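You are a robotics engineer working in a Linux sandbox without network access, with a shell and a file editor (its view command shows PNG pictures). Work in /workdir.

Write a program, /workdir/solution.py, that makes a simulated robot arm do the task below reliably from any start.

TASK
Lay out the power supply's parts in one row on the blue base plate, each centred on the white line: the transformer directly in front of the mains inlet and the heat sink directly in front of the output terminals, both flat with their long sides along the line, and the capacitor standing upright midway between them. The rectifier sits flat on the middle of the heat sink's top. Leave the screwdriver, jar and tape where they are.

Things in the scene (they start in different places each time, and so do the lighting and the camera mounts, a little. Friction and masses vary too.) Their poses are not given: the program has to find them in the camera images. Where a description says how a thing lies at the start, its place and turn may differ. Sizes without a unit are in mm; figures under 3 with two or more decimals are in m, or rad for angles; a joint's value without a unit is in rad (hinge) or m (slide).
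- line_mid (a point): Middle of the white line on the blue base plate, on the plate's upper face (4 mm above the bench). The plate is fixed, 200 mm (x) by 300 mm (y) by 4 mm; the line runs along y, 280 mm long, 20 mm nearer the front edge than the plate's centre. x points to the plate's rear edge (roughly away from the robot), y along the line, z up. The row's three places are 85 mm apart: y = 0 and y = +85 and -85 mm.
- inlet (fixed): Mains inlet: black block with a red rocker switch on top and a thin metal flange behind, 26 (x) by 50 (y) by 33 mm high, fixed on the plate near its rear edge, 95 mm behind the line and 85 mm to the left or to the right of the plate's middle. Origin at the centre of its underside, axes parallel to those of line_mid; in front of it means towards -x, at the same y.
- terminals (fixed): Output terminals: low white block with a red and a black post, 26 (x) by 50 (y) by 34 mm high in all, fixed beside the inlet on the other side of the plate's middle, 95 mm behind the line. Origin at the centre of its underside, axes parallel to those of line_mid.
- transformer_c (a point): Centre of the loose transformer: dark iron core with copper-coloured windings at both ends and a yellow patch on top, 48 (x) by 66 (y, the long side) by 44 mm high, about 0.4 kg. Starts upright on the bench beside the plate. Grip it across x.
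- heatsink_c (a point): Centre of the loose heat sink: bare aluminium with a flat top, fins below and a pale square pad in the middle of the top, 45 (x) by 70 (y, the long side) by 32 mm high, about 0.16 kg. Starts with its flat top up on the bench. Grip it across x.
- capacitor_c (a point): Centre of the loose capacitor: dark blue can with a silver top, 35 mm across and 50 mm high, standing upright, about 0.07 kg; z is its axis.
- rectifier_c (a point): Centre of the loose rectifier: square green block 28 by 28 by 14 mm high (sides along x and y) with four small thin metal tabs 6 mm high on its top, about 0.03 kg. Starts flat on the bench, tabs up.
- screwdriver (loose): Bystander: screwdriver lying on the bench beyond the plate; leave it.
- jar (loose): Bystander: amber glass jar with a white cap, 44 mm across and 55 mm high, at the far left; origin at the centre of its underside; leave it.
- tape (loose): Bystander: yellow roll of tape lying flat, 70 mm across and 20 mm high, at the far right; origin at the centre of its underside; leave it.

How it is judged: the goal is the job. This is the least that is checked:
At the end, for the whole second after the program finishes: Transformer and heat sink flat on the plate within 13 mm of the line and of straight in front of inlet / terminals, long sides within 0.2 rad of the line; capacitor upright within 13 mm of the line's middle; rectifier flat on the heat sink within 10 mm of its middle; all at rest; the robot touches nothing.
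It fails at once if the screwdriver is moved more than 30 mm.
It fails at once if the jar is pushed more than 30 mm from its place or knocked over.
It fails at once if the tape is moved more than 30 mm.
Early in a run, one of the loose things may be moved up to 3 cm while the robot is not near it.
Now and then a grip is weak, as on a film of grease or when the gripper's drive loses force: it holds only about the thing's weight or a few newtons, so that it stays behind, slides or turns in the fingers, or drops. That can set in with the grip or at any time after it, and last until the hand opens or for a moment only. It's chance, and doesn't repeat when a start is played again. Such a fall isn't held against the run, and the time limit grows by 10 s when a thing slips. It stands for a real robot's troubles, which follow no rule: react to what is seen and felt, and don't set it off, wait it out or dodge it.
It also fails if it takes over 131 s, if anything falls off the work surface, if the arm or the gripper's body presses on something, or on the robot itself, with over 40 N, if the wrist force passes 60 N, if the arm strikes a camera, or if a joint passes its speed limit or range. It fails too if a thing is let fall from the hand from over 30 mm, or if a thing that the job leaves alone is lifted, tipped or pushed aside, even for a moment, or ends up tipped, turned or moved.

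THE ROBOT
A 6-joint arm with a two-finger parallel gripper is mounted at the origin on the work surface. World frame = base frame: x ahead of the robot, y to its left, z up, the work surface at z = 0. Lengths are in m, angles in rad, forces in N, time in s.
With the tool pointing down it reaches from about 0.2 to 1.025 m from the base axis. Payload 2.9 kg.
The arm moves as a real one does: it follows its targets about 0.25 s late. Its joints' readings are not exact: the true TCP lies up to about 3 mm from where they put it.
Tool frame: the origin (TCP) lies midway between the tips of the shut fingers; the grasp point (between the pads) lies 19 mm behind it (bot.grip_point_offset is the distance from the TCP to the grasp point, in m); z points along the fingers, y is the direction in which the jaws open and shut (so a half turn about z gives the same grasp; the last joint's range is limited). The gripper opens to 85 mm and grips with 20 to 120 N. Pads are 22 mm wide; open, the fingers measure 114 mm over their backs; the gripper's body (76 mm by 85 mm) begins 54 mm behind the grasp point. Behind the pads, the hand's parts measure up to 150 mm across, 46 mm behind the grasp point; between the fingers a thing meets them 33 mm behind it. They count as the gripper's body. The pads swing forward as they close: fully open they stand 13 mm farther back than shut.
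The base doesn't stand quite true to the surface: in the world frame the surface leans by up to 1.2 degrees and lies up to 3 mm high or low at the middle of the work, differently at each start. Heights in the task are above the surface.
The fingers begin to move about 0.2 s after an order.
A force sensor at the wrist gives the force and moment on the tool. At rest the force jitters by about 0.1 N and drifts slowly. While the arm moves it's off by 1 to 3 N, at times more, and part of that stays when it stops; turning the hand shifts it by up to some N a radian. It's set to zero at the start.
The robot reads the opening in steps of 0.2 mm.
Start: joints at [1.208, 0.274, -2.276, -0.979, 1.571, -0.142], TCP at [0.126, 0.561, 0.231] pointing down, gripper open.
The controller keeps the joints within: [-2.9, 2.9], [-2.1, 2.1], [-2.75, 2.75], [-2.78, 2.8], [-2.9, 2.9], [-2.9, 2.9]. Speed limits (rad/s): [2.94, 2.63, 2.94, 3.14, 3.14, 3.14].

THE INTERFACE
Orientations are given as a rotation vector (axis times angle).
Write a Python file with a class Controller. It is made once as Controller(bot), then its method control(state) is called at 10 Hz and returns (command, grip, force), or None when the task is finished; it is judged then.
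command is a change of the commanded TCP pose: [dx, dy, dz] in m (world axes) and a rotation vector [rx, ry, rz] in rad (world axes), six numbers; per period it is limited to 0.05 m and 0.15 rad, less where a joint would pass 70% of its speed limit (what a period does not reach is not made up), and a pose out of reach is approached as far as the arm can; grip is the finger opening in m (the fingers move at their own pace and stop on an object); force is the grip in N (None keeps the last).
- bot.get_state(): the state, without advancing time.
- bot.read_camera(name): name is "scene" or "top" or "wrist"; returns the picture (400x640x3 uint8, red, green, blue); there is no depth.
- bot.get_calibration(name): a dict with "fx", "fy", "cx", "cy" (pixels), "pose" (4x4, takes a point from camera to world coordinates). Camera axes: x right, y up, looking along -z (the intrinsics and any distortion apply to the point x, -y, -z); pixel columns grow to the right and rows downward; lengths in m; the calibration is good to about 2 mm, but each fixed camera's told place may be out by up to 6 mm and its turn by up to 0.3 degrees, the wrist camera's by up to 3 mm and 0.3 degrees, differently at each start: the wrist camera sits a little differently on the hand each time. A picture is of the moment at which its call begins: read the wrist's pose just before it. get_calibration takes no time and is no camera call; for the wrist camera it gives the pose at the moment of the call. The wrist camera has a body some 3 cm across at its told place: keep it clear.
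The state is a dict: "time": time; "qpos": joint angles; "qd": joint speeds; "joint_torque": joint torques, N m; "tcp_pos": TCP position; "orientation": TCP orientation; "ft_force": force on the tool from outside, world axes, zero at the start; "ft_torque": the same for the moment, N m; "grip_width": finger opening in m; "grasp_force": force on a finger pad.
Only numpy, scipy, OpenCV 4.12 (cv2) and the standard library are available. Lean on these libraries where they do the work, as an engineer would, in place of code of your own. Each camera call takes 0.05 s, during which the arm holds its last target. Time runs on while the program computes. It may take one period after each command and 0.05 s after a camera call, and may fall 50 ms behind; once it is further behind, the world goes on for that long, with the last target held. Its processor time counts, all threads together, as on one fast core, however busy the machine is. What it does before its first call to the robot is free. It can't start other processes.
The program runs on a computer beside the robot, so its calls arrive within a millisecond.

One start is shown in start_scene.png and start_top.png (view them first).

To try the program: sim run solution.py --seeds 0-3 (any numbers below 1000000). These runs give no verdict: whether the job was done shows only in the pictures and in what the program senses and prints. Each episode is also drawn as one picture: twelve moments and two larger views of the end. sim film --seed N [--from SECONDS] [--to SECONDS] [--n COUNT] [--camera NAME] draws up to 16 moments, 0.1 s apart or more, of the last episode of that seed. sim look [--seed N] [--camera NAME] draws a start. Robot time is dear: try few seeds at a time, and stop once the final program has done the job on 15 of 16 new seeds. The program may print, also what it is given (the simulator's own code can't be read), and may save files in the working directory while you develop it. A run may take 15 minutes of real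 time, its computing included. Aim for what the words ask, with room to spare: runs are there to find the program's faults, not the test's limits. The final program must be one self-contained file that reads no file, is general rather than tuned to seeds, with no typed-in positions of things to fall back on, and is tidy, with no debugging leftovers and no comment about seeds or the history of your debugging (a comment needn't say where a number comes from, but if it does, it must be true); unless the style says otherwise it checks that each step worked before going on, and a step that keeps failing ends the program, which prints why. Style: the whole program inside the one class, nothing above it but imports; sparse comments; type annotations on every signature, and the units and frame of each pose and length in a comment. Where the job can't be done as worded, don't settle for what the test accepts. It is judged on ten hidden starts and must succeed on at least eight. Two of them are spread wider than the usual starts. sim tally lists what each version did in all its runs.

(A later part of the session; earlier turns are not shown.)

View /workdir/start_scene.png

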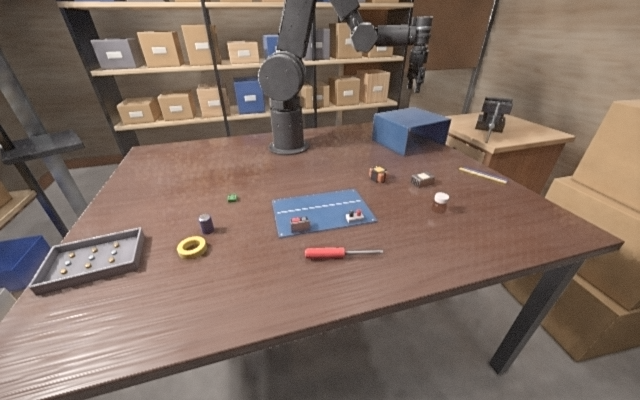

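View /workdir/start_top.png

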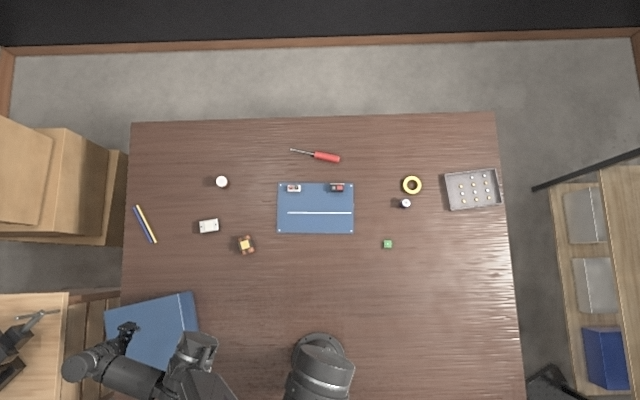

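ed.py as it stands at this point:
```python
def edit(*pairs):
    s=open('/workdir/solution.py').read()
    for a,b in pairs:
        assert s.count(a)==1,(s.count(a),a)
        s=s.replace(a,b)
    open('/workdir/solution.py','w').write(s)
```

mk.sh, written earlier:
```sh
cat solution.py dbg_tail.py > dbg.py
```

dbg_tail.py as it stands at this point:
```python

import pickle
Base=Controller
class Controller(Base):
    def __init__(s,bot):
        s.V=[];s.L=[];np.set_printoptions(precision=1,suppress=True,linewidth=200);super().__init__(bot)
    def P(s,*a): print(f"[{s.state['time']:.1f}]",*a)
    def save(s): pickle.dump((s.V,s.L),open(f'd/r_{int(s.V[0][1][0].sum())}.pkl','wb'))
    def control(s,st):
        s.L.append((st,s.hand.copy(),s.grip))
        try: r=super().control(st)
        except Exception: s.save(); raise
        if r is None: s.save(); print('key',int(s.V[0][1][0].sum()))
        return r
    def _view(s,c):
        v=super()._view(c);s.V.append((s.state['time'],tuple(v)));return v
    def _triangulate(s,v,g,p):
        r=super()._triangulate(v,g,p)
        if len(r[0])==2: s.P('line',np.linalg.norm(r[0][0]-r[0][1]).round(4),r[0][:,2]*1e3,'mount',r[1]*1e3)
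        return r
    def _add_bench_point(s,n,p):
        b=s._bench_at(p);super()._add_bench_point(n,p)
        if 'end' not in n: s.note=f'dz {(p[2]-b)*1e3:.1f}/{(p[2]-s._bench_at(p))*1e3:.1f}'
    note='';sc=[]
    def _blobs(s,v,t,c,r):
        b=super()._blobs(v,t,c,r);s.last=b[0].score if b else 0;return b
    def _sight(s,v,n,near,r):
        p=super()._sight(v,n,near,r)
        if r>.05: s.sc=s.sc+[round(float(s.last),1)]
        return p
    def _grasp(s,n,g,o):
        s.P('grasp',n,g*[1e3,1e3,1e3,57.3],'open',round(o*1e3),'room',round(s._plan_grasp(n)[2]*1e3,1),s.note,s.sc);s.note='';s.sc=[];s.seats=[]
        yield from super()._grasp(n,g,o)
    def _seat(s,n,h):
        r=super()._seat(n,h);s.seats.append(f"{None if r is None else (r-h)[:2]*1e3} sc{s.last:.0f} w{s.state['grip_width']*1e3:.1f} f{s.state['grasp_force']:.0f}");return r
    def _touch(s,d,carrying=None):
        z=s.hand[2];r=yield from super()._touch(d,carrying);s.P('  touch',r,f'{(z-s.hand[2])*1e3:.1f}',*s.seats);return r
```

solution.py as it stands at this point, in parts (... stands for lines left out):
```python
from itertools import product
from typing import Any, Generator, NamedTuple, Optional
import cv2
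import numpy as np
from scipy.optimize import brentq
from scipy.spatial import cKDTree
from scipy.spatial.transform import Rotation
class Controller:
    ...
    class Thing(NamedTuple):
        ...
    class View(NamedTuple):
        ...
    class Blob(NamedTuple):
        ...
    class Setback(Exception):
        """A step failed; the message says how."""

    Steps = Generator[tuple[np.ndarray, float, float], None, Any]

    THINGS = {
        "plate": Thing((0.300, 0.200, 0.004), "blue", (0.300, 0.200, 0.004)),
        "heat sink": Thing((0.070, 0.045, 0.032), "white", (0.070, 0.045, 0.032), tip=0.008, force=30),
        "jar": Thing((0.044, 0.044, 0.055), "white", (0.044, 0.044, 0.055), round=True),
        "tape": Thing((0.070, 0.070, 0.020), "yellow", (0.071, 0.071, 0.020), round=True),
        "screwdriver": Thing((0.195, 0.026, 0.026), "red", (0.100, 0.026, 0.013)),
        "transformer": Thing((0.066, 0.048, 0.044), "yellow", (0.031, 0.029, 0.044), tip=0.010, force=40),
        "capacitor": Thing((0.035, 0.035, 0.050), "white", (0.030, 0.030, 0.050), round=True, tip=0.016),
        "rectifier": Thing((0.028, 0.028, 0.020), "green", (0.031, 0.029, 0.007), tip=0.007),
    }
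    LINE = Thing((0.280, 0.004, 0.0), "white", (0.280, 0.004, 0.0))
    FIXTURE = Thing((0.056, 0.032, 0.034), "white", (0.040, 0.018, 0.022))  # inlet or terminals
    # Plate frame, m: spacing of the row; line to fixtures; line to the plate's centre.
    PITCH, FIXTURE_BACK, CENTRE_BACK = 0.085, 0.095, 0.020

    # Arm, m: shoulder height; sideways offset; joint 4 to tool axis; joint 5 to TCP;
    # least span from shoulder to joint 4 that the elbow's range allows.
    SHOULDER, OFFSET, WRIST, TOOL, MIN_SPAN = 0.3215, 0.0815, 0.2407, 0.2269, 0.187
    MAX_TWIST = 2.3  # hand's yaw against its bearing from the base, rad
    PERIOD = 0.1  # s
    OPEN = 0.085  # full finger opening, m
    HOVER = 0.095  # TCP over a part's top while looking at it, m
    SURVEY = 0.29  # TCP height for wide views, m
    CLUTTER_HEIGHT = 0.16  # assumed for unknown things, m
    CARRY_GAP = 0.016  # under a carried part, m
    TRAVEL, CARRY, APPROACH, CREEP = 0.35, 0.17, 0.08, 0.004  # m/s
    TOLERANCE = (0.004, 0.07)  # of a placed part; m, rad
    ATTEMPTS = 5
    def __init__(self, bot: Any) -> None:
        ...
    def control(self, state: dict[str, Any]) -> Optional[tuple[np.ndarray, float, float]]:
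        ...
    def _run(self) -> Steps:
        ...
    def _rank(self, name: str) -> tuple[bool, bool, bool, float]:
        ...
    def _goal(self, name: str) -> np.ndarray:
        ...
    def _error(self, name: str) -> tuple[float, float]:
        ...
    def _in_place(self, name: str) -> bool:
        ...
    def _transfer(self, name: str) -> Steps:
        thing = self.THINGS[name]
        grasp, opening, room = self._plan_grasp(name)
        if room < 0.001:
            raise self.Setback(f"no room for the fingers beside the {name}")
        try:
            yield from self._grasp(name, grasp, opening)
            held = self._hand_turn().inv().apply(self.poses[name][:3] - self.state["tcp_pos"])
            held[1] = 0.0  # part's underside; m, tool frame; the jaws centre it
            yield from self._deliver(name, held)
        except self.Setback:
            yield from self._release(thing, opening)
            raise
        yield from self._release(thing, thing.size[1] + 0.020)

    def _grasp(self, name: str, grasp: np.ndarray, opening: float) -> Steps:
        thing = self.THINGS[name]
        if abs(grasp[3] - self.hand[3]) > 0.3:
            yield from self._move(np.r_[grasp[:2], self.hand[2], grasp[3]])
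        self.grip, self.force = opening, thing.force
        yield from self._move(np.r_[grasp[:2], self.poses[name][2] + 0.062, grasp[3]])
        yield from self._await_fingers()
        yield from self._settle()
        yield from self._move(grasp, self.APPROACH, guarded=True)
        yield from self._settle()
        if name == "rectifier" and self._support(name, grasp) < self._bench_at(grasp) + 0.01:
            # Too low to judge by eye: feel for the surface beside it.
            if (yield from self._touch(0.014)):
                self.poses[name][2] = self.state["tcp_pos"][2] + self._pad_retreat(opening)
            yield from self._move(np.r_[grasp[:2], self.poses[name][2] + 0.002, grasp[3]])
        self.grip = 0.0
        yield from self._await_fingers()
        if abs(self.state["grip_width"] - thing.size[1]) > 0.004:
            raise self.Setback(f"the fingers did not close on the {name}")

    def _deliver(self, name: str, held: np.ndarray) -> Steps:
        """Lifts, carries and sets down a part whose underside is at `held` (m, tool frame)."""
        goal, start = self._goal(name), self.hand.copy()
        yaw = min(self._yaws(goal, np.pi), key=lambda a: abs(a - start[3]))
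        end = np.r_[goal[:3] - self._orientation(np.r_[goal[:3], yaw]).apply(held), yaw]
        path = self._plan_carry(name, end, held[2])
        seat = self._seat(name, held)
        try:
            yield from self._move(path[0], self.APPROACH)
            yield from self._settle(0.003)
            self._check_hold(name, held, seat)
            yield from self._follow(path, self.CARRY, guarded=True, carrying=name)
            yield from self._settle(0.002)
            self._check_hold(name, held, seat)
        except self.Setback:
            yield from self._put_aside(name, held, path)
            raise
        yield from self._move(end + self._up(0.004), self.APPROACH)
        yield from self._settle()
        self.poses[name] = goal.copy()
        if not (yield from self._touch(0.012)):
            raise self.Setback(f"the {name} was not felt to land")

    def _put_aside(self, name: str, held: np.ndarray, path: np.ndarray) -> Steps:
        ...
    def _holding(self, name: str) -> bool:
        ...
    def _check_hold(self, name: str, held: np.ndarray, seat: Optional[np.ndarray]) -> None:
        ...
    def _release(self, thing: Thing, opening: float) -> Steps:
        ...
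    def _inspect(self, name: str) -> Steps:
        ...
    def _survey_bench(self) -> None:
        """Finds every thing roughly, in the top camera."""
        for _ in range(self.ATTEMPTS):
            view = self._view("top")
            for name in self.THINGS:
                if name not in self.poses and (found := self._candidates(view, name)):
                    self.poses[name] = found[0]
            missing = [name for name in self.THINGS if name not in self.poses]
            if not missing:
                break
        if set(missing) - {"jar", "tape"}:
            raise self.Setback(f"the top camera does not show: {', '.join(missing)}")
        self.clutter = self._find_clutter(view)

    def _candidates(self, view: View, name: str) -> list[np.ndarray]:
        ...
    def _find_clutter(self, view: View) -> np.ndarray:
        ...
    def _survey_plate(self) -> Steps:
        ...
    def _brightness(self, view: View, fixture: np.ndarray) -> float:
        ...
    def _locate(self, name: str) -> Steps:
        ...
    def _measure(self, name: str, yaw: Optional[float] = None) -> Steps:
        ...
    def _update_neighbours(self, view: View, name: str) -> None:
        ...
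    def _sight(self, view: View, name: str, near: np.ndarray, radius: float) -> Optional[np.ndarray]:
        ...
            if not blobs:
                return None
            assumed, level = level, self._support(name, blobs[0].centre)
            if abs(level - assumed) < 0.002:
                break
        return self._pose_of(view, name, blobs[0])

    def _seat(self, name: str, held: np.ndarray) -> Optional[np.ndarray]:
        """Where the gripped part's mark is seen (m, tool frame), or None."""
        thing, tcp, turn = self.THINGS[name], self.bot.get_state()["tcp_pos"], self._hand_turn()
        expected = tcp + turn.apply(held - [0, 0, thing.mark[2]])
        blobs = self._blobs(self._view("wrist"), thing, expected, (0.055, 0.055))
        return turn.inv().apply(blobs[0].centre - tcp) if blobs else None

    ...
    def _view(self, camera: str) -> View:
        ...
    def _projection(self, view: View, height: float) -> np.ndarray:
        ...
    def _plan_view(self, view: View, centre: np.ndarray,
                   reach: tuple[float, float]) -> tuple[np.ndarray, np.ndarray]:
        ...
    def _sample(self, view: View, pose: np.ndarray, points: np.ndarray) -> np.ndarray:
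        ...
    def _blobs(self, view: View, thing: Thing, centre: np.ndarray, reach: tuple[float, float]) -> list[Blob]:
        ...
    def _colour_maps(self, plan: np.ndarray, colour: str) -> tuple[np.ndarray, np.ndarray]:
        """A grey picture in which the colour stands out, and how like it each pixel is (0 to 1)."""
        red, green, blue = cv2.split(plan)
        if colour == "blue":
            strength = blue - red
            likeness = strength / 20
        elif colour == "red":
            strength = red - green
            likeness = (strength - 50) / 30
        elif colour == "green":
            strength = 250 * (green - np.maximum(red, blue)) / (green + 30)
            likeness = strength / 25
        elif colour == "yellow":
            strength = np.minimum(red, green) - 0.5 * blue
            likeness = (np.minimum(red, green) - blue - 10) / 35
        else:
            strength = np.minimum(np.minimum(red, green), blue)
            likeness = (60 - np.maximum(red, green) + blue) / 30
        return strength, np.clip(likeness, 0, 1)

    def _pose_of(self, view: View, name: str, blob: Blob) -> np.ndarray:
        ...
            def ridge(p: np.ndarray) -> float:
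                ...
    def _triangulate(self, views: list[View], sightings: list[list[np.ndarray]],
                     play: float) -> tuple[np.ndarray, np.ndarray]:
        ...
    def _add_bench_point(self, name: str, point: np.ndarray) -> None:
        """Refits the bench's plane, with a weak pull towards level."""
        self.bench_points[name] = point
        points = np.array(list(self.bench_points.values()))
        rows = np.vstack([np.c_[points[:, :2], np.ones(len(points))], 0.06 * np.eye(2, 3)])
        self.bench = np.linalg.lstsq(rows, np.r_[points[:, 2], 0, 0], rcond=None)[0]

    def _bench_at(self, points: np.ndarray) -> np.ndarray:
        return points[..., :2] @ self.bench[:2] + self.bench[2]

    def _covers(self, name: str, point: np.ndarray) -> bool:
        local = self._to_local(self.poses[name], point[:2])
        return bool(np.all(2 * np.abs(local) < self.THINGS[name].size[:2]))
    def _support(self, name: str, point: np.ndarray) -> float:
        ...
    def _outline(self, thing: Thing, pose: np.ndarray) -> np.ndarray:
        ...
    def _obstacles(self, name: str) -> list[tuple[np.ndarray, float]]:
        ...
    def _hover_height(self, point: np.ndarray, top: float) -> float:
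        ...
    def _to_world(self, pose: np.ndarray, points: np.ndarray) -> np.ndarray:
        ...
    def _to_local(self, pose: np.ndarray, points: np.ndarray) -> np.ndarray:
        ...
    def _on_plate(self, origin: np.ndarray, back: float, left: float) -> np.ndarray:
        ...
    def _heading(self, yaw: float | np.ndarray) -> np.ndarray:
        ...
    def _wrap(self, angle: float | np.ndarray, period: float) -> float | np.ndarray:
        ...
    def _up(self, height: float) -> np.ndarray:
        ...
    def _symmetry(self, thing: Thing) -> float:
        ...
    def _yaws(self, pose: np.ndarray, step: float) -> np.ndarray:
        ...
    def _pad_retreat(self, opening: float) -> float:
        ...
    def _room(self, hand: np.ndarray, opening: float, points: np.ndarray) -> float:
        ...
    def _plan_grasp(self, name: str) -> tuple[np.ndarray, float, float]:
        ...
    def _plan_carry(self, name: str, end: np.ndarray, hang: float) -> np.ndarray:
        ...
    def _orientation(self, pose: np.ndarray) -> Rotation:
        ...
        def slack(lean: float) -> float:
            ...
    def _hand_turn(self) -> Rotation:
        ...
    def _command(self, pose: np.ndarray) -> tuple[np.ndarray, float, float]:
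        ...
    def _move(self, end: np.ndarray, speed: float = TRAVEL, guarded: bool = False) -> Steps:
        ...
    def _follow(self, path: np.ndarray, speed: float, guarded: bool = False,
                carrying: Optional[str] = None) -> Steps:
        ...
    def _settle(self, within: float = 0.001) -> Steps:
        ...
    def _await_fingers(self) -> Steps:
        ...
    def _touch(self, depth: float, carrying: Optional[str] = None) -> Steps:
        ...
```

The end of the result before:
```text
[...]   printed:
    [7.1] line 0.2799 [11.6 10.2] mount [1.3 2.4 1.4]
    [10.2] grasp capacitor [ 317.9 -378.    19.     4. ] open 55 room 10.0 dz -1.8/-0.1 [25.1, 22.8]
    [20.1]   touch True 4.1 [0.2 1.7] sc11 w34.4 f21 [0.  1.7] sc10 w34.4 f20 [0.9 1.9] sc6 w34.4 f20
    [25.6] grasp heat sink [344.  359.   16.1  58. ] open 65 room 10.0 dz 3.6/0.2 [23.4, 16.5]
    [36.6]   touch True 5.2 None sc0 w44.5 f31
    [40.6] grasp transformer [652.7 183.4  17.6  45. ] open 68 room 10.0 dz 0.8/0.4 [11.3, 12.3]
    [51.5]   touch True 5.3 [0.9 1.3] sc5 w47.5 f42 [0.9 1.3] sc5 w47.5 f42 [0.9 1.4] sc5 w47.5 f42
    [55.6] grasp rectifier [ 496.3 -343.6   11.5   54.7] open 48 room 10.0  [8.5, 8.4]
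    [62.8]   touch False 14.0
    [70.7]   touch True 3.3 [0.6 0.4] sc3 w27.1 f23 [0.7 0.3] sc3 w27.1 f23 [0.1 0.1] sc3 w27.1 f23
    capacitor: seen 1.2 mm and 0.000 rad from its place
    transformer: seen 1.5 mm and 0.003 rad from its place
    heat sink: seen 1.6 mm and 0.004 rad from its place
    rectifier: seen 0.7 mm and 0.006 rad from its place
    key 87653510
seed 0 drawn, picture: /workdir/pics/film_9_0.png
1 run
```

```bash
cd /workdir; cat > show.py <<'E'
import pickle,sys,numpy as np,cv2
V,L=pickle.load(open(f'd/r_{sys.argv[1]}.pkl','rb'));a,b=map(float,sys.argv[3:5])
np.set_printoptions(precision=1,suppress=True,linewidth=200)
if 'l' in sys.argv[2]:
    for s,h,g in L:
        if a<=s['time']<=b: print(f"{s['time']:.2f} {h[2]*1e3:.1f}",s['tcp_pos']*1e3,s['ft_force'],f"{g*1e3:.0f} {s['grip_width']*1e3:.1f} {s['grasp_force']:.1f}")
if 'v' in sys.argv[2]:
    im=[cv2.putText(cv2.resize(v[0],(480,300),interpolation=cv2.INTER_AREA),f'{t:.1f}',(5,20),0,.7,(255,255,0),2) for t,v in V if a<=t<=b]
    im+=[im[0]*0]*(-len(im)%4)
    cv2.imwrite('m.png',np.vstack([np.hstack(im[i:i+4]) for i in range(0,len(im),4)])[...,::-1])
E
cp m.png m2.png; python3 -c "
import cv2;cv2.imwrite('m2.png',cv2.imread('m2.png')[:660])"; python3 show.py 87653510 l 58.5 64.5;python3 show.py 87653510 v 1 100
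```

View /workdir/m.png

View /workdir/m2.png

```text
58.52 11.5 [ 496.1 -342.8   20.4] [ 0.3 -0.6  0. ] 48 47.9 0.0
58.62 11.5 [ 496.1 -342.8   16.1] [ 0.7 -0.1  0. ] 48 47.9 0.0
58.72 11.5 [ 496.2 -342.9   13.7] [ 0.7 -0.  -0.3] 48 47.9 0.0
58.82 11.5 [ 496.4 -343.1   12.9] [1.  0.1 0.1] 48 47.9 0.0
58.92 11.5 [ 496.6 -343.3   12.8] [ 1.1  0.1 -0.1] 48 47.9 0.0
59.02 11.5 [ 496.7 -343.3   12.7] [ 0.9 -0.1  0.3] 48 47.9 0.0
59.12 11.5 [ 496.8 -343.1   12.4] [ 1.  -0.2  0.1] 48 47.9 0.0
59.22 11.5 [ 496.7 -343.    12.2] [ 0.9 -0.2 -0.1] 48 47.9 0.0
59.32 11.5 [ 496.7 -343.    12.1] [ 1.1 -0.2 -0.1] 48 47.9 0.0
59.42 11.1 [ 496.7 -343.    12. ] [ 0.9 -0.1 -0.1] 48 47.9 0.0
59.52 10.7 [ 496.7 -343.    11.9] [ 1.3 -0.2 -0.1] 48 47.9 0.0
59.62 10.3 [ 496.7 -343.    11.7] [ 1.2 -0.2 -0.1] 48 47.9 0.0
59.72 9.9 [ 496.7 -343.    11.3] [ 1.2  0.  -0.3] 48 47.9 0.0
59.82 9.5 [ 496.7 -342.9   10.9] [ 0.7 -0.2 -0.1] 48 47.9 0.0
59.92 9.1 [ 496.7 -342.9   10.5] [ 1.1 -0.3 -0. ] 48 47.9 0.0
60.02 8.7 [ 496.7 -342.9   10.1] [ 1.2 -0.2 -0.4] 48 47.9 0.0
60.12 8.3 [ 496.7 -342.9    9.7] [ 1.1 -0.5 -0.4] 48 47.9 0.0
60.22 7.9 [ 496.7 -342.9    9.3] [ 0.9 -0.   0.2] 48 47.9 0.0
60.32 7.5 [ 496.7 -342.9    8.9] [ 1.1 -0.   0. ] 48 47.9 0.0
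60.42 7.1 [ 496.7 -342.9    8.5] [ 0.6 -0.4 -0.1] 48 47.9 0.0
60.52 6.7 [ 496.7 -342.9    8.1] [ 1.1 -0.2 -0.2] 48 47.9 0.0
60.62 6.3 [ 496.7 -342.9    7.7] [ 1.1 -0.3 -0.1] 48 47.9 0.0
60.72 5.9 [ 496.7 -342.9    7.3] [ 1.  -0.2 -0. ] 48 47.9 0.0
60.82 5.5 [ 496.7 -342.9    6.9] [ 1.1 -0.5 -0.1] 48 47.9 0.0
60.92 5.1 [ 496.7 -342.9    6.5] [ 1.3 -0.5  0.3] 48 47.9 0.0
61.02 4.7 [ 496.7 -342.9    6.1] [ 1.3 -0.7  0.1] 48 47.9 0.0
61.12 4.3 [ 496.7 -342.9    5.7] [ 1.3 -0.5  0. ] 48 47.9 0.0
61.22 3.9 [ 496.7 -342.9    5.3] [ 1.  -0.5  0.1] 48 47.9 0.0
61.32 3.5 [ 496.7 -342.9    4.9] [ 1.3 -0.4  0.1] 48 47.9 0.0
61.42 3.1 [ 496.6 -343.     4.5] [ 0.9 -0.2  0.4] 48 47.9 0.0
61.52 2.7 [ 496.4 -343.3    4.1] [ 1.  -0.3  0.3] 48 47.9 0.0
61.62 2.3 [ 496.3 -343.4    3.7] [ 0.8 -0.1 -0.2] 48 47.9 0.0
61.72 1.9 [ 496.3 -343.4    3.3] [ 1.1 -0.2 -0.2] 48 47.9 0.0
61.82 1.5 [ 496.3 -343.4    2.9] [ 0.9 -0.3 -0. ] 48 47.9 0.0
61.92 1.1 [ 496.3 -343.4    2.5] [ 1.  -0.2 -0.1] 48 47.9 0.0
62.02 0.7 [ 496.3 -343.4    2.1] [ 1.1 -0.2  0. ] 48 47.9 0.0
62.12 0.3 [ 496.3 -343.4    1.7] [ 1.3 -0.2  0. ] 48 47.9 0.0
62.22 -0.1 [ 496.3 -343.4    1.3] [ 1.  -0.1 -0. ] 48 47.9 0.0
62.32 -0.5 [ 496.3 -343.4    0.9] [ 1.  -0.2 -0.1] 48 47.9 0.0
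62.42 -0.9 [ 496.3 -343.4    0.5] [ 0.7 -0.1  0.2] 48 47.9 0.0
62.52 -1.3 [ 496.3 -343.4    0.1] [ 1.1 -0.2  0.1] 48 47.9 0.0
62.62 -1.7 [ 496.3 -343.4   -0.3] [ 0.9 -0.2  0.2] 48 47.9 0.0
62.72 -2.1 [ 496.3 -343.4   -0.7] [ 1.1 -0.4 -0.1] 48 47.9 0.0
62.82 -2.5 [ 496.3 -343.4   -1.1] [ 1.  -0.4 -0. ] 48 47.9 0.0
62.92 -0.2 [ 496.4 -343.5   -1.3] [-4.2  4.2 12.2] 48 47.9 6.0
63.02 2.2 [ 496.4 -343.5   -1.3] [-4.2  4.4 12.4] 48 47.9 6.1
63.12 4.6 [ 496.4 -343.5   -1.3] [-4.3  4.3 12.5] 48 47.9 6.1
63.22 6.9 [ 496.4 -343.5   -1.2] [-3.7  4.1  9.2] 48 47.9 4.6
63.32 6.9 [ 496.3 -343.4   -0.6] [ 1.  -0.2 -0.6] 0 47.9 0.0
63.42 6.9 [ 497.1 -344.1    2.6] [ 0.8 -0.3  0. ] 0 47.9 0.0
63.52 6.9 [ 498.2 -345.2    6.2] [ 0.7 -0.4  0.4] 0 34.8 0.0
63.62 6.9 [ 497.8 -344.8    7.5] [ 1.3 -0.7 -0.3] 0 27.1 23.0
63.72 6.9 [ 496.9 -344.     7.3] [ 1.  -0.7 -0.4] 0 27.1 23.0
63.82 6.9 [ 496.6 -343.7    7.2] [ 1.  -0.4  0.1] 0 27.1 23.1
63.97 8.6 [ 496.5 -343.5    7.3] [ 1.1 -0.5 -0.4] 0 27.1 23.0
64.07 12.0 [ 496.3 -343.4    7.6] [ 0.9 -0.4 -0.4] 0 27.1 23.0
64.17 17.1 [ 496.2 -343.3    8.9] [ 0.9 -0.1 -0.2] 0 27.1 23.0
64.27 22.2 [ 496.2 -343.2   11.8] [ 0.4 -0.1 -0.3] 0 27.1 23.0
64.37 25.5 [ 496.3 -343.4   16.2] [ 0.5 -0.5  0.3] 0 27.1 23.0
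64.47 27.2 [ 496.5 -343.6   21. ] [ 1.  -0.5 -0.5] 0 27.1 23.0
```

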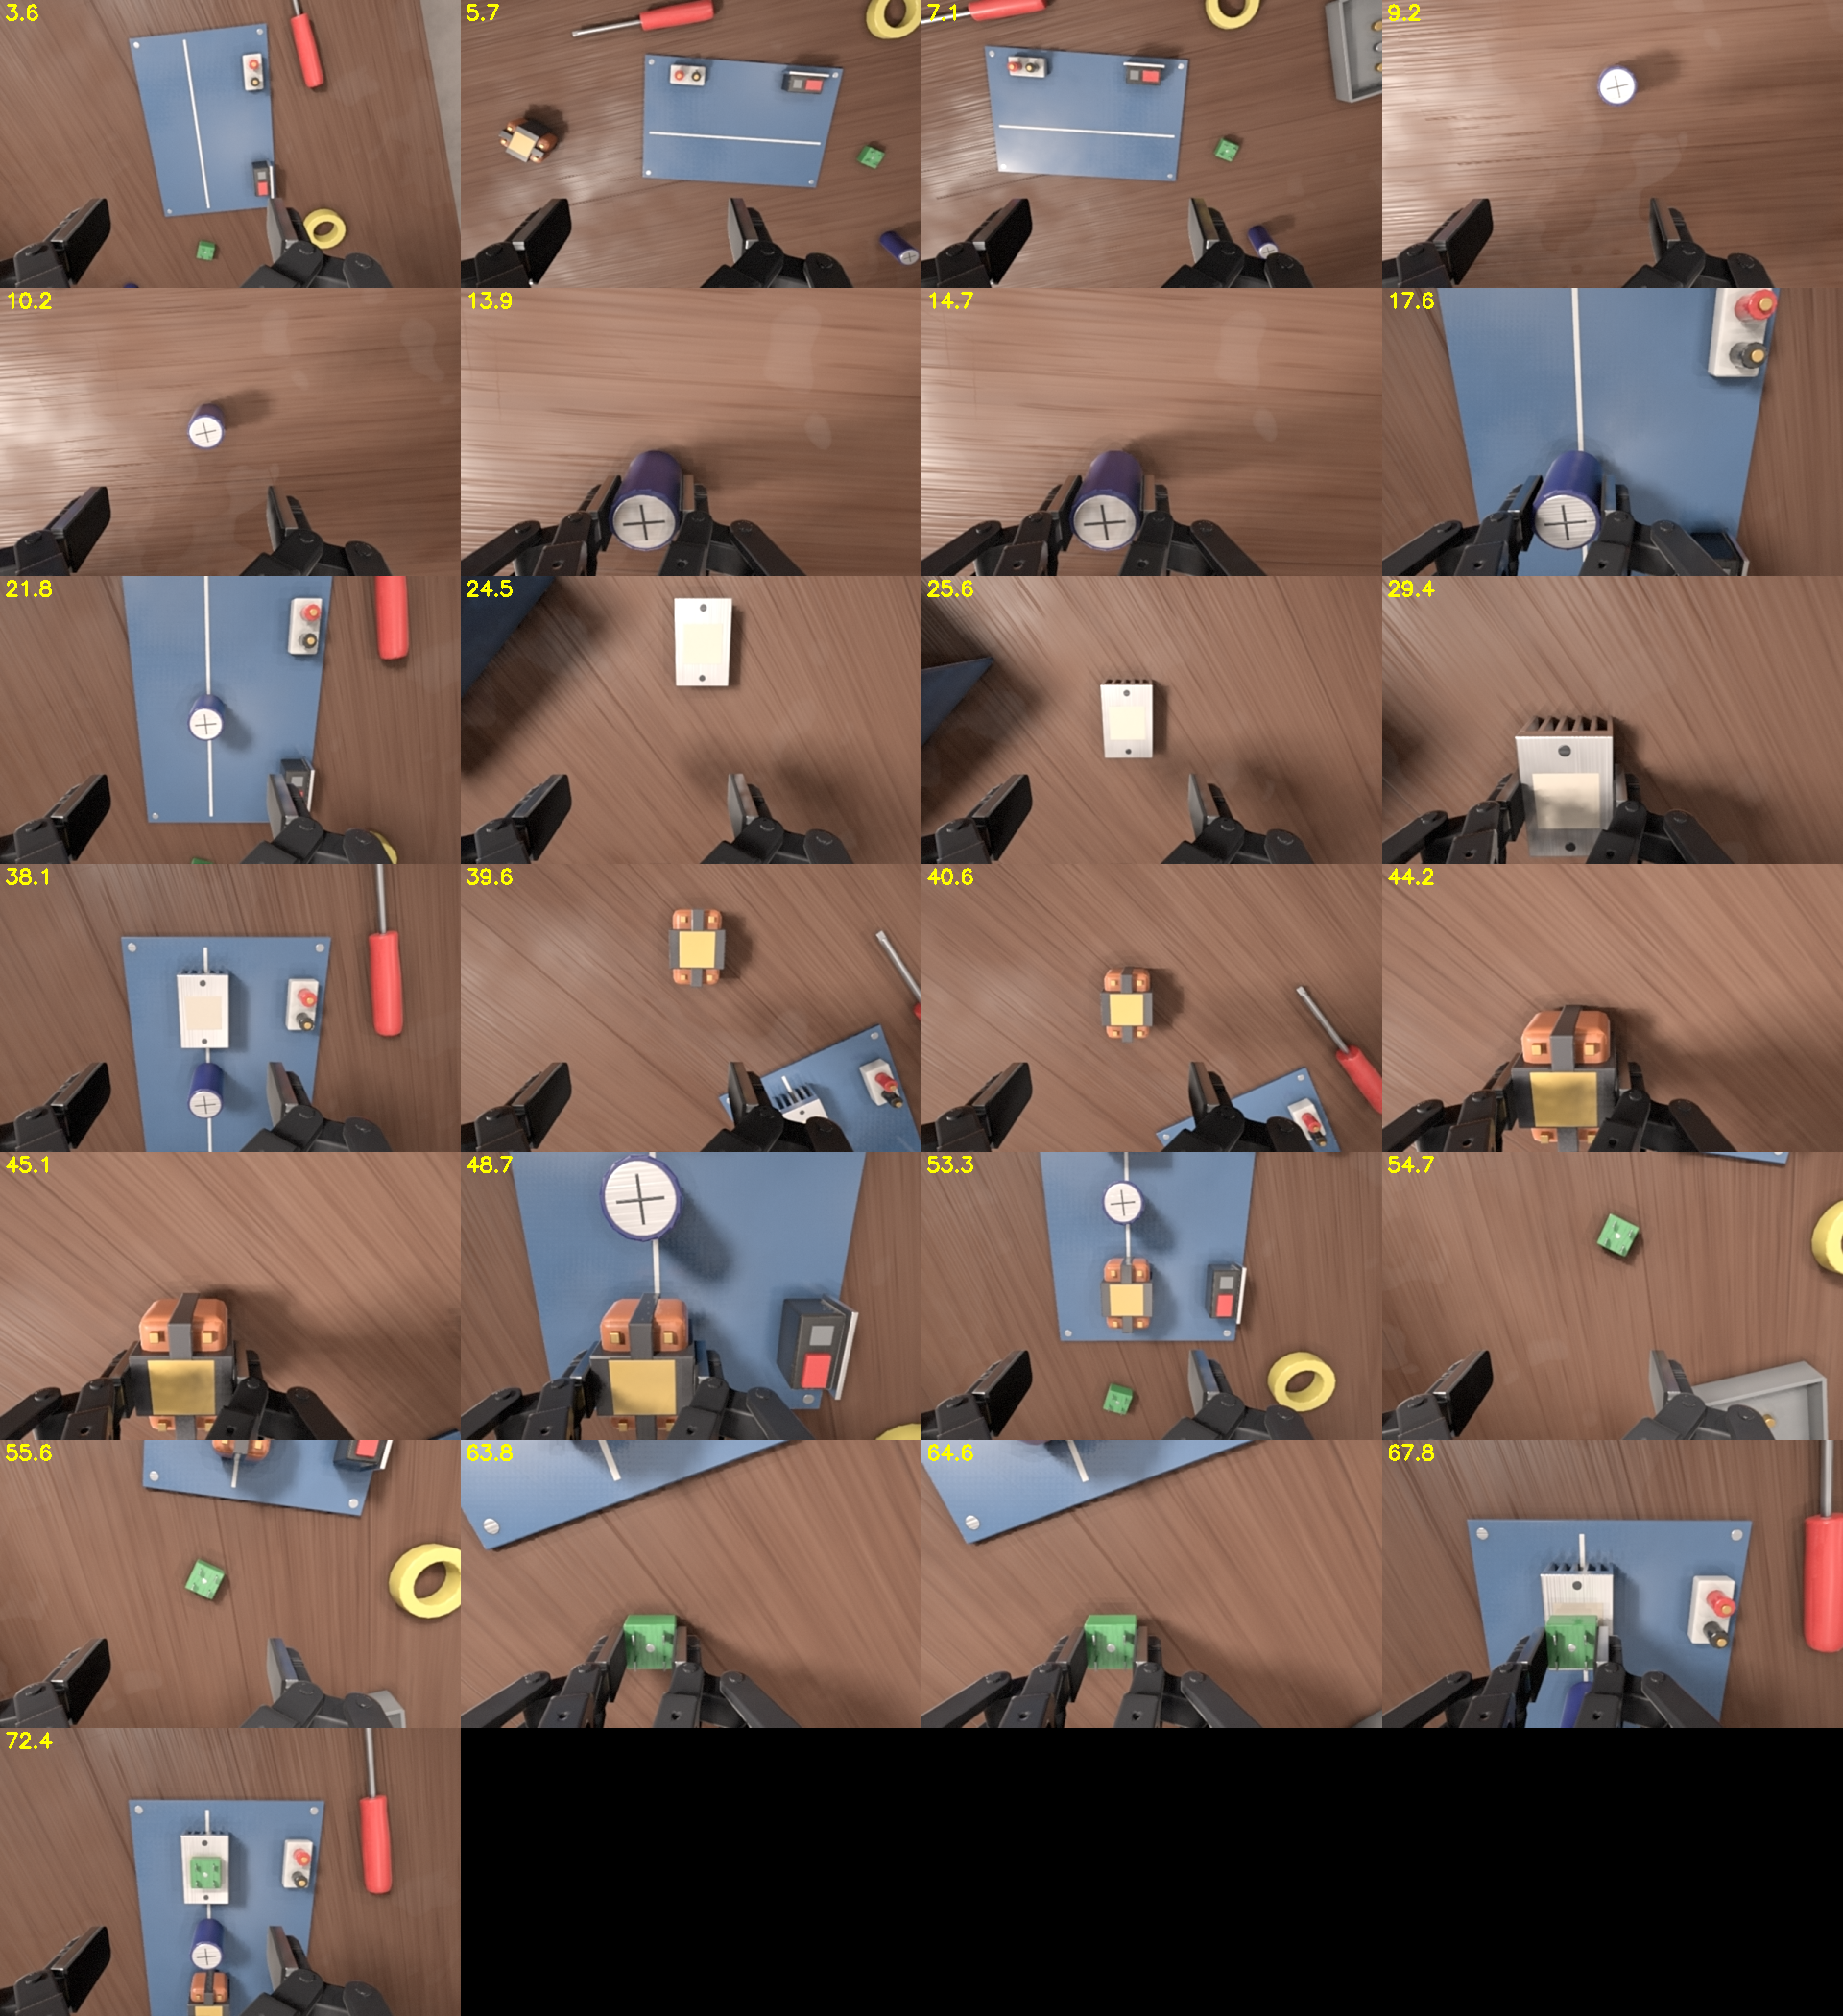

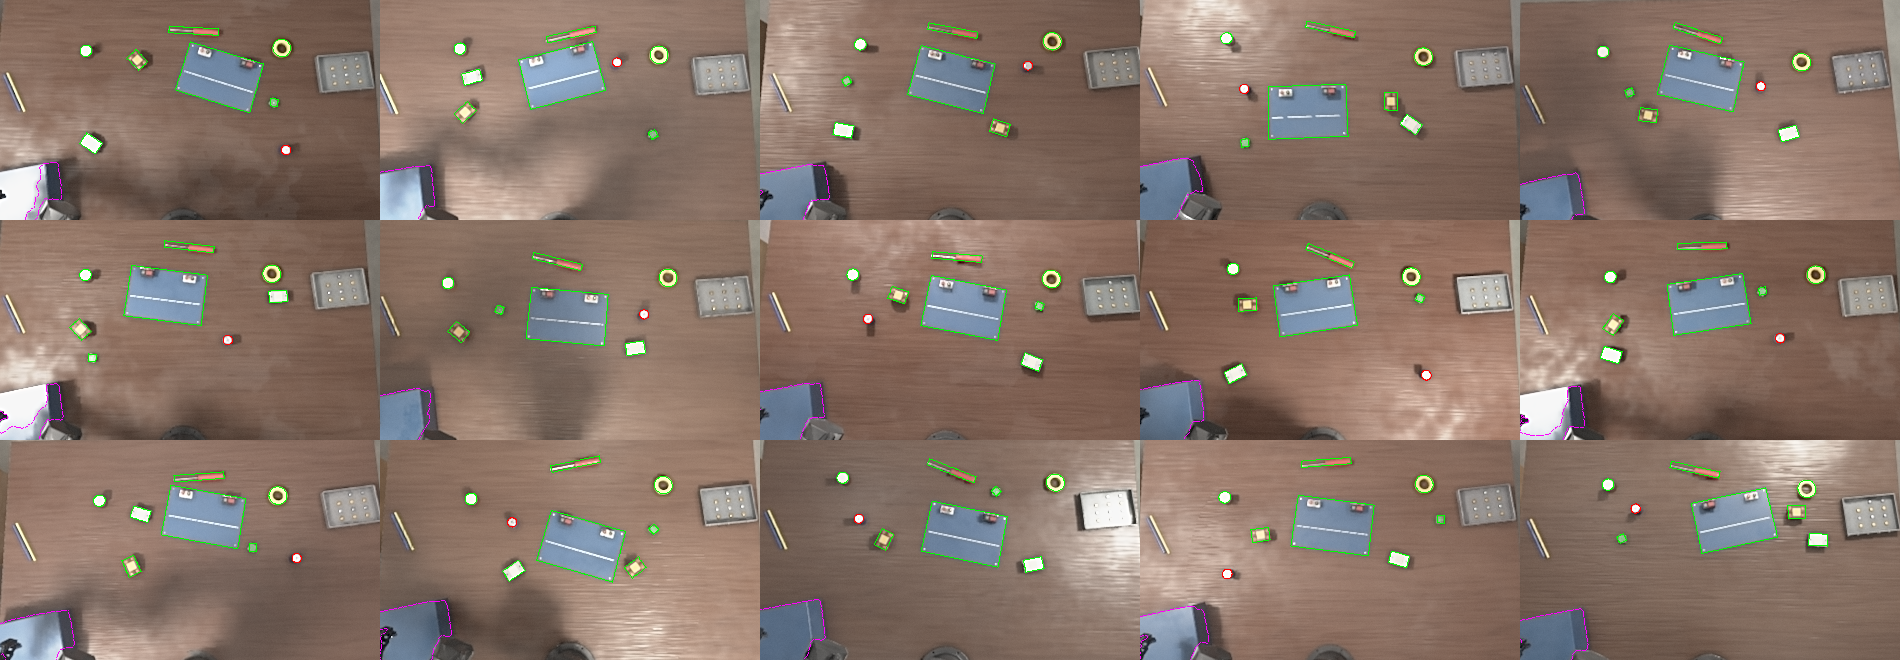

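```bash
cd /workdir; python3 - <<'E'
from ed import edit
edit(
("tip=0.008, force=30","tip=0.010, force=30"),
('''            if (yield from self._touch(0.014)):
                self.poses[name][2] = self.state["tcp_pos"][2] + self._pad_retreat(opening)
            yield from self._move(np.r_[grasp[:2], self.poses[name][2] + 0.002, grasp[3]])
''','''            if not (yield from self._touch(0.022)):
                raise self.Setback(f"no surface is felt beside the {name}")
            self.poses[name][2] = self.state["tcp_pos"][2] + self._pad_retreat(opening)
            yield from self._move(np.r_[grasp[:2], self.poses[name][2] + 0.0025, grasp[3]])
            yield from self._settle(0.002)
'''),
('''    FIXTURE = Thing(''','''    HOLE = Thing((0.0065, 0.0065, 0.0), "dark", (0.0065, 0.0065, 0.0), round=True)  # in the heat sink
    HOLE_OFFSET = 0.027  # from the heat sink's middle along its length, m
    FIXTURE = Thing('''),
('''        expected = tcp + turn.apply(held - [0, 0, thing.mark[2]])
        blobs = self._blobs(self._view("wrist"), thing, expected, (0.055, 0.055))
        return turn.inv().apply(blobs[0].centre - tcp) if blobs else None
''','''        expected = held - [0, 0, thing.mark[2]]
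        if name == "heat sink":  # the fingers hide its outline
            thing, expected = self.HOLE, expected + [self.HOLE_OFFSET, 0, 0]
        reach = thing.mark[0] + 0.012
        blobs = self._blobs(self._view("wrist"), thing, tcp + turn.apply(expected), (reach, reach))
        if blobs and blobs[0].score > least_score:
            return turn.inv().apply(blobs[0].centre - tcp)
        return None
'''),
("def _seat(self, name: str, held: np.ndarray)","def _seat(self, name: str, held: np.ndarray, least_score: float = 0.0)"),
("        seat = self._seat(name, held)\n","        seat = self._seat(name, held, least_score=1.5)\n"),
('''        elif colour == "red":''','''        elif colour == "dark":
            strength = 255 - green
            likeness = strength / 50
        elif colour == "red":'''),
('{"jar", "tape"}','{"jar", "tape", "screwdriver"}'),
('''        if not (yield from self._touch(0.012)):''','''        if not (yield from self._touch(0.016)):'''),
('''            yield from self._grasp(name, grasp, opening)
            held = self._hand_turn().inv().apply(self.poses[name][:3] - self.state["tcp_pos"])
            held[1] = 0.0  # part's underside; m, tool frame; the jaws centre it
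            yield from self._deliver(name, held)
''','''            seen = self.poses[name][2]
            yield from self._grasp(name, grasp, opening)
            self._shift_heights(self.poses[name][2] - seen, name)
            held = self._hand_turn().inv().apply(self.poses[name][:3] - self.state["tcp_pos"])
            held[1] = 0.0  # part's underside; m, tool frame; the jaws centre it
            yield from self._deliver(name, held)
'''),
)
edit(
('''            seen = self.poses[name][2]
''',''),('''            self._shift_heights(self.poses[name][2] - seen, name)
''',''),
('''            self.poses[name][2] = self.state["tcp_pos"][2] + self._pad_retreat(opening)
''','''            self._shift_heights(self.state["tcp_pos"][2] + self._pad_retreat(opening) - self.poses[name][2])
'''),
('''    def _bench_at(''','''    def _shift_heights(self, rise: float) -> None:
        """Corrects all heights taken from the camera by what the fingers felt (m)."""
        for entry in (self.bench, *self.bench_points.values(), *self.poses.values(), *self.goals.values()):
            entry[2] += rise

    def _bench_at('''))
E
sed -i 's/def _seat(s,n,h):/def _seat(s,n,h,least_score=0.):/;s/super()._seat(n,h)/super()._seat(n,h,least_score)/' dbg_tail.py; sh mk.sh; sim run dbg.py --seeds 1-5
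```

```text
seed 1: ran (71.71 s, 0.11 s of it while the program computed)
  peaks (forces smoothed over 0.04 s; joint_speed as a share of its limit): {'wrist_N': 18.4, 'joint_speed': 0.37}
  printed:
    [6.6] line 0.2793 [8.3 9.2] mount [3.3 2.  0.5]
    [9.1] grasp capacitor [ 654.  -213.    19.3   44.3] open 55 room 10.0 dz -1.9/-0.8 [17.5, 17.8]
    [18.2]   touch True 3.7 [0.1 1. ] sc4 w34.4 f21 [0.2 1. ] sc4 w34.4 f20 [1.9 1.5] sc5 w34.4 f20
    [22.5] grasp transformer [447.3 333.8  13.3 137.3] open 68 room 10.0 dz 1.1/0.2 [10.4, 10.8]
    [34.3]   touch True 4.9 [0.3 0.5] sc10 w47.5 f41 [0.3 0.5] sc9 w47.5 f42 [0.3 0.5] sc6 w47.5 f42
    [38.8] grasp heat sink [591.4 339.1  11.5 107.4] open 65 room 10.0 dz -1.8/-0.3 [9.3, 13.6]
    [48.4]   touch True 4.7 [28.3  0.5] sc18 w44.3 f31 [28.3  0.5] sc18 w44.3 f31 [28.3  0.4] sc17 w44.3 f31
    [53.2] grasp rectifier [ 382.5 -350.8   14.8   63.7] open 48 room 10.0  [8.4, 7.5]
    [60.6]   touch True 11.1
    [68.7]   touch True 3.7 None sc1 w27.3 f21
    capacitor: seen 1.2 mm and 0.000 rad from its place
    transformer: seen 0.7 mm and 0.002 rad from its place
    heat sink: seen 1.0 mm and 0.006 rad from its place
    rectifier: seen 0.9 mm and 0.001 rad from its place
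    key 93546373
seed 2: ran (70.21 s, 0.11 s of it while the program computed)
  peaks (forces smoothed over 0.04 s; joint_speed as a share of its limit): {'wrist_N': 28.55, 'joint_speed': 0.37}
  printed:
    [6.6] line 0.2795 [8.  7.4] mount [-0.4  2.3  1. ]
    [9.1] grasp capacitor [ 629.8 -262.1   15.    11.6] open 55 room 10.0 dz -3.8/-0.5 [17.7, 16.0]
    [19.7]   touch True 4.5 [ 1.1 -0.8] sc4 w34.4 f21 [ 1.1 -0.8] sc4 w34.4 f21 [ 0.8 -1.1] sc17 w34.4 f21
    [24.4] grasp heat sink [379.3 402.6  15.   79.3] open 65 room 10.0 dz -3.5/-0.5 [10.2, 10.8]
    [34.4]   touch True 4.3 [28.2 -1.1] sc20 w44.5 f31 [28.1 -1.1] sc20 w44.5 f31 [28.1 -1.1] sc20 w44.5 f31
    [39.1] grasp transformer [ 387.5 -181.1    7.9   73. ] open 68 room 10.0 dz -3.5/-0.9 [9.3, 7.4]
    [48.4]   touch True 5.2 [ 0.  -0.8] sc11 w47.5 f41 [ 0.1 -0.8] sc11 w47.5 f42 [ 0.1 -0.8] sc10 w47.5 f42
    [53.3] grasp rectifier [568.6 403.9  13.7  63.4] open 48 room 10.0  [10.9, 9.7]
    [59.1]   touch True 8.6
    [67.2]   touch True 4.6 [-0.  -2.6] sc2 w27.3 f21 [-0.1 -2.6] sc2 w27.3 f20 [-0.1 -2.7] sc2 w27.3 f20
    capacitor: seen 0.5 mm and 0.000 rad from its place
    transformer: seen 0.5 mm and 0.001 rad from its place
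    heat sink: seen 1.0 mm and 0.001 rad from its place
    rectifier: seen 1.0 mm and 0.013 rad from its place
    key 84485306
seed 3: ran (72.12 s, 0.12 s of it while the program computed)
  peaks (forces smoothed over 0.04 s; joint_speed as a share of its limit): {'wrist_N': 12.99, 'joint_speed': 0.46}
  printed:
    [6.4] line 0.2796 [3.2 3.1] mount [ 1.5  0.8 -0.2]
    [9.2] grasp capacitor [517.3 303.5  17.1  28. ] open 55 room 10.0 dz 3.4/0.5 [19.5, 18.8]
    [18.9]   touch True 4.3 [0.7 0.8] sc9 w34.4 f21 [0.7 0.8] sc9 w34.4 f21 [1.2 0.6] sc5 w34.4 f21
    [24.1] grasp heat sink [ 390.4 -334.     3.1   56. ] open 65 room 10.0 dz -3.2/-0.8 [15.5, 13.5]
    [35.7]   touch True 4.6 [27.   0.4] sc18 w44.5 f31 [27.1  0.4] sc18 w44.3 f31 [27.1  0.3] sc17 w44.3 f31
    [40.5] grasp transformer [ 456.4 -254.7    4.7    0.2] open 68 room 10.0 dz 0.9/0.4 [13.0, 12.0]
    [50.0]   touch True 4.6 None sc1 w47.5 f41
    [55.1] grasp rectifier [313.5 300.    5.4 -11.8] open 48 room 10.0  [10.0, 8.2]
    [62.8]   touch True 11.9
    [69.3]   touch True 3.1 [-0.2 -0.8] sc2 w27.3 f21 [-0.2 -0.7] sc2 w27.3 f21 [-0.9 -0.9] sc1 w27.3 f21
    capacitor: seen 1.3 mm and 0.000 rad from its place
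    transformer: seen 2.0 mm and 0.007 rad from its place
    heat sink: seen 0.2 mm and 0.001 rad from its place
    rectifier: seen 0.4 mm and 0.004 rad from its place
    key 81051180
seed 4: ran (77.6 s, 0.1 s of it while the program computed)
  peaks (forces smoothed over 0.04 s; joint_speed as a share of its limit): {'wrist_N': 27.64, 'joint_speed': 0.37}
  printed:
    [6.7] line 0.28 [ 6.2 10.3] mount [1.  0.4 0.6]
    [9.2] grasp capacitor [ 568.2 -224.4   21.5   10.6] open 55 room 10.0 dz -1.3/-0.4 [17.9, 13.6]
    [18.1]   touch True 2.6 [1.1 0.8] sc22 w34.4 f21 [1.  0.8] sc20 w34.4 f21 [1.1 0.3] sc8 w34.4 f21
    [24.1] grasp heat sink [ 386.5 -324.7   16.   -75.6] open 65 room 10.0 dz -0.8/-0.1 [11.8, 12.0]
    [29.8]   touch True -1.0 [27.9 -0.1] sc10 w44.5 f24 [33.2  1.7] sc7 w44.7 f5
    30.9 s: the heat sink slid in the fingers
    [32.8] grasp heat sink [ 387.1 -324.    16.   -75.5] open 65 room 10.0  [11.8, 11.6]
    [43.8]   touch True 4.1 [28.2 -0. ] sc11 w44.5 f31 [28.2 -0.1] sc10 w44.5 f31 [28.3  0.1] sc16 w44.5 f31
    [47.5] grasp transformer [ 460.6  222.6   11.8 -101.7] open 68 room 10.0 dz 2.4/0.4 [10.8, 9.4]
    [57.4]   touch True 4.1 [-1.6  0.1] sc5 w47.5 f41 [-1.6  0.1] sc5 w47.5 f42 [-1.5  0.1] sc5 w47.5 f42
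    [62.1] grasp rectifier [560.7 285.1   9.4 -25.5] open 48 room 10.0  [9.1, 8.2]
    [67.7]   touch True 7.3
    [74.5]   touch True 4.1 [-0.  -0.9] sc3 w27.3 f20 [ 0.3 -0.9] sc2 w27.3 f21 [-1.9 -0.9] sc4 w27.3 f20
    capacitor: seen 0.4 mm and 0.000 rad from its place
    transformer: seen 0.7 mm and 0.000 rad from its place
    heat sink: seen 0.4 mm and 0.001 rad from its place
    rectifier: seen 0.8 mm and 0.001 rad from its place
    key 92749205
seed 5: ran (70.84 s, 0.09 s of it while the program computed)
  peaks (forces smoothed over 0.04 s; joint_speed as a share of its limit): {'wrist_N': 22.76, 'joint_speed': 0.37}
  printed:
    [8.2] line 0.2803 [8.7 5.3] mount [ 0.3 -1.5 -0.5]
    [11.5] grasp capacitor [ 416.3 -171.7   14.7   68.5] open 55 room 10.0 dz -0.6/-0.1 [17.1, 23.3]
    [20.8]   touch True 3.0 [1.  0.9] sc13 w34.4 f21 [1.  0.8] sc12 w34.4 f21 [1.1 0.6] sc10 w34.4 f21
    [25.7] grasp heat sink [ 606.4 -404.4    3.    94.1] open 65 room 7.5 dz -3.5/-0.4 [17.2, 18.9]
    [35.3]   touch True 2.2 [27.2  0.2] sc20 w44.5 f31 [28.4  0.8] sc20 w44.3 f31 [28.4  0.8] sc20 w44.3 f31
    [39.8] grasp transformer [461.1 386.9  15.9  46.8] open 68 room 10.0 dz -0.7/-0.2 [12.9, 11.7]
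    [49.0]   touch True 2.6 [1.3 0.4] sc2 w47.5 f41 [1.3 0.2] sc2 w47.5 f42 [1.  0.2] sc5 w47.5 f42
    [53.8] grasp rectifier [353.3 345.8  14.6  71.9] open 48 room 10.0  [10.2, 9.6]
    [59.7]   touch True 9.5
    [67.8]   touch True 3.4 [ 0.2 -0.9] sc2 w27.3 f21 [ 0.2 -0.9] sc2 w27.3 f21 [ 0.1 -0.9] sc2 w27.3 f21
    capacitor: seen 0.6 mm and 0.000 rad from its place
    transformer: seen 0.8 mm and 0.001 rad from its place
    heat sink: seen 1.1 mm and 0.001 rad from its place
    rectifier: seen 0.4 mm and 0.011 rad from its place
    key 94661222
seed 1 drawn, picture: /workdir/pics/film_14_1.png
seed 2 drawn, picture: /workdir/pics/film_14_2.png
seed 3 drawn, picture: /workdir/pics/film_14_3.png
seed 4 drawn, picture: /workdir/pics/film_14_4.png
seed 5 drawn, picture: /workdir/pics/film_14_5.png
5 run
```

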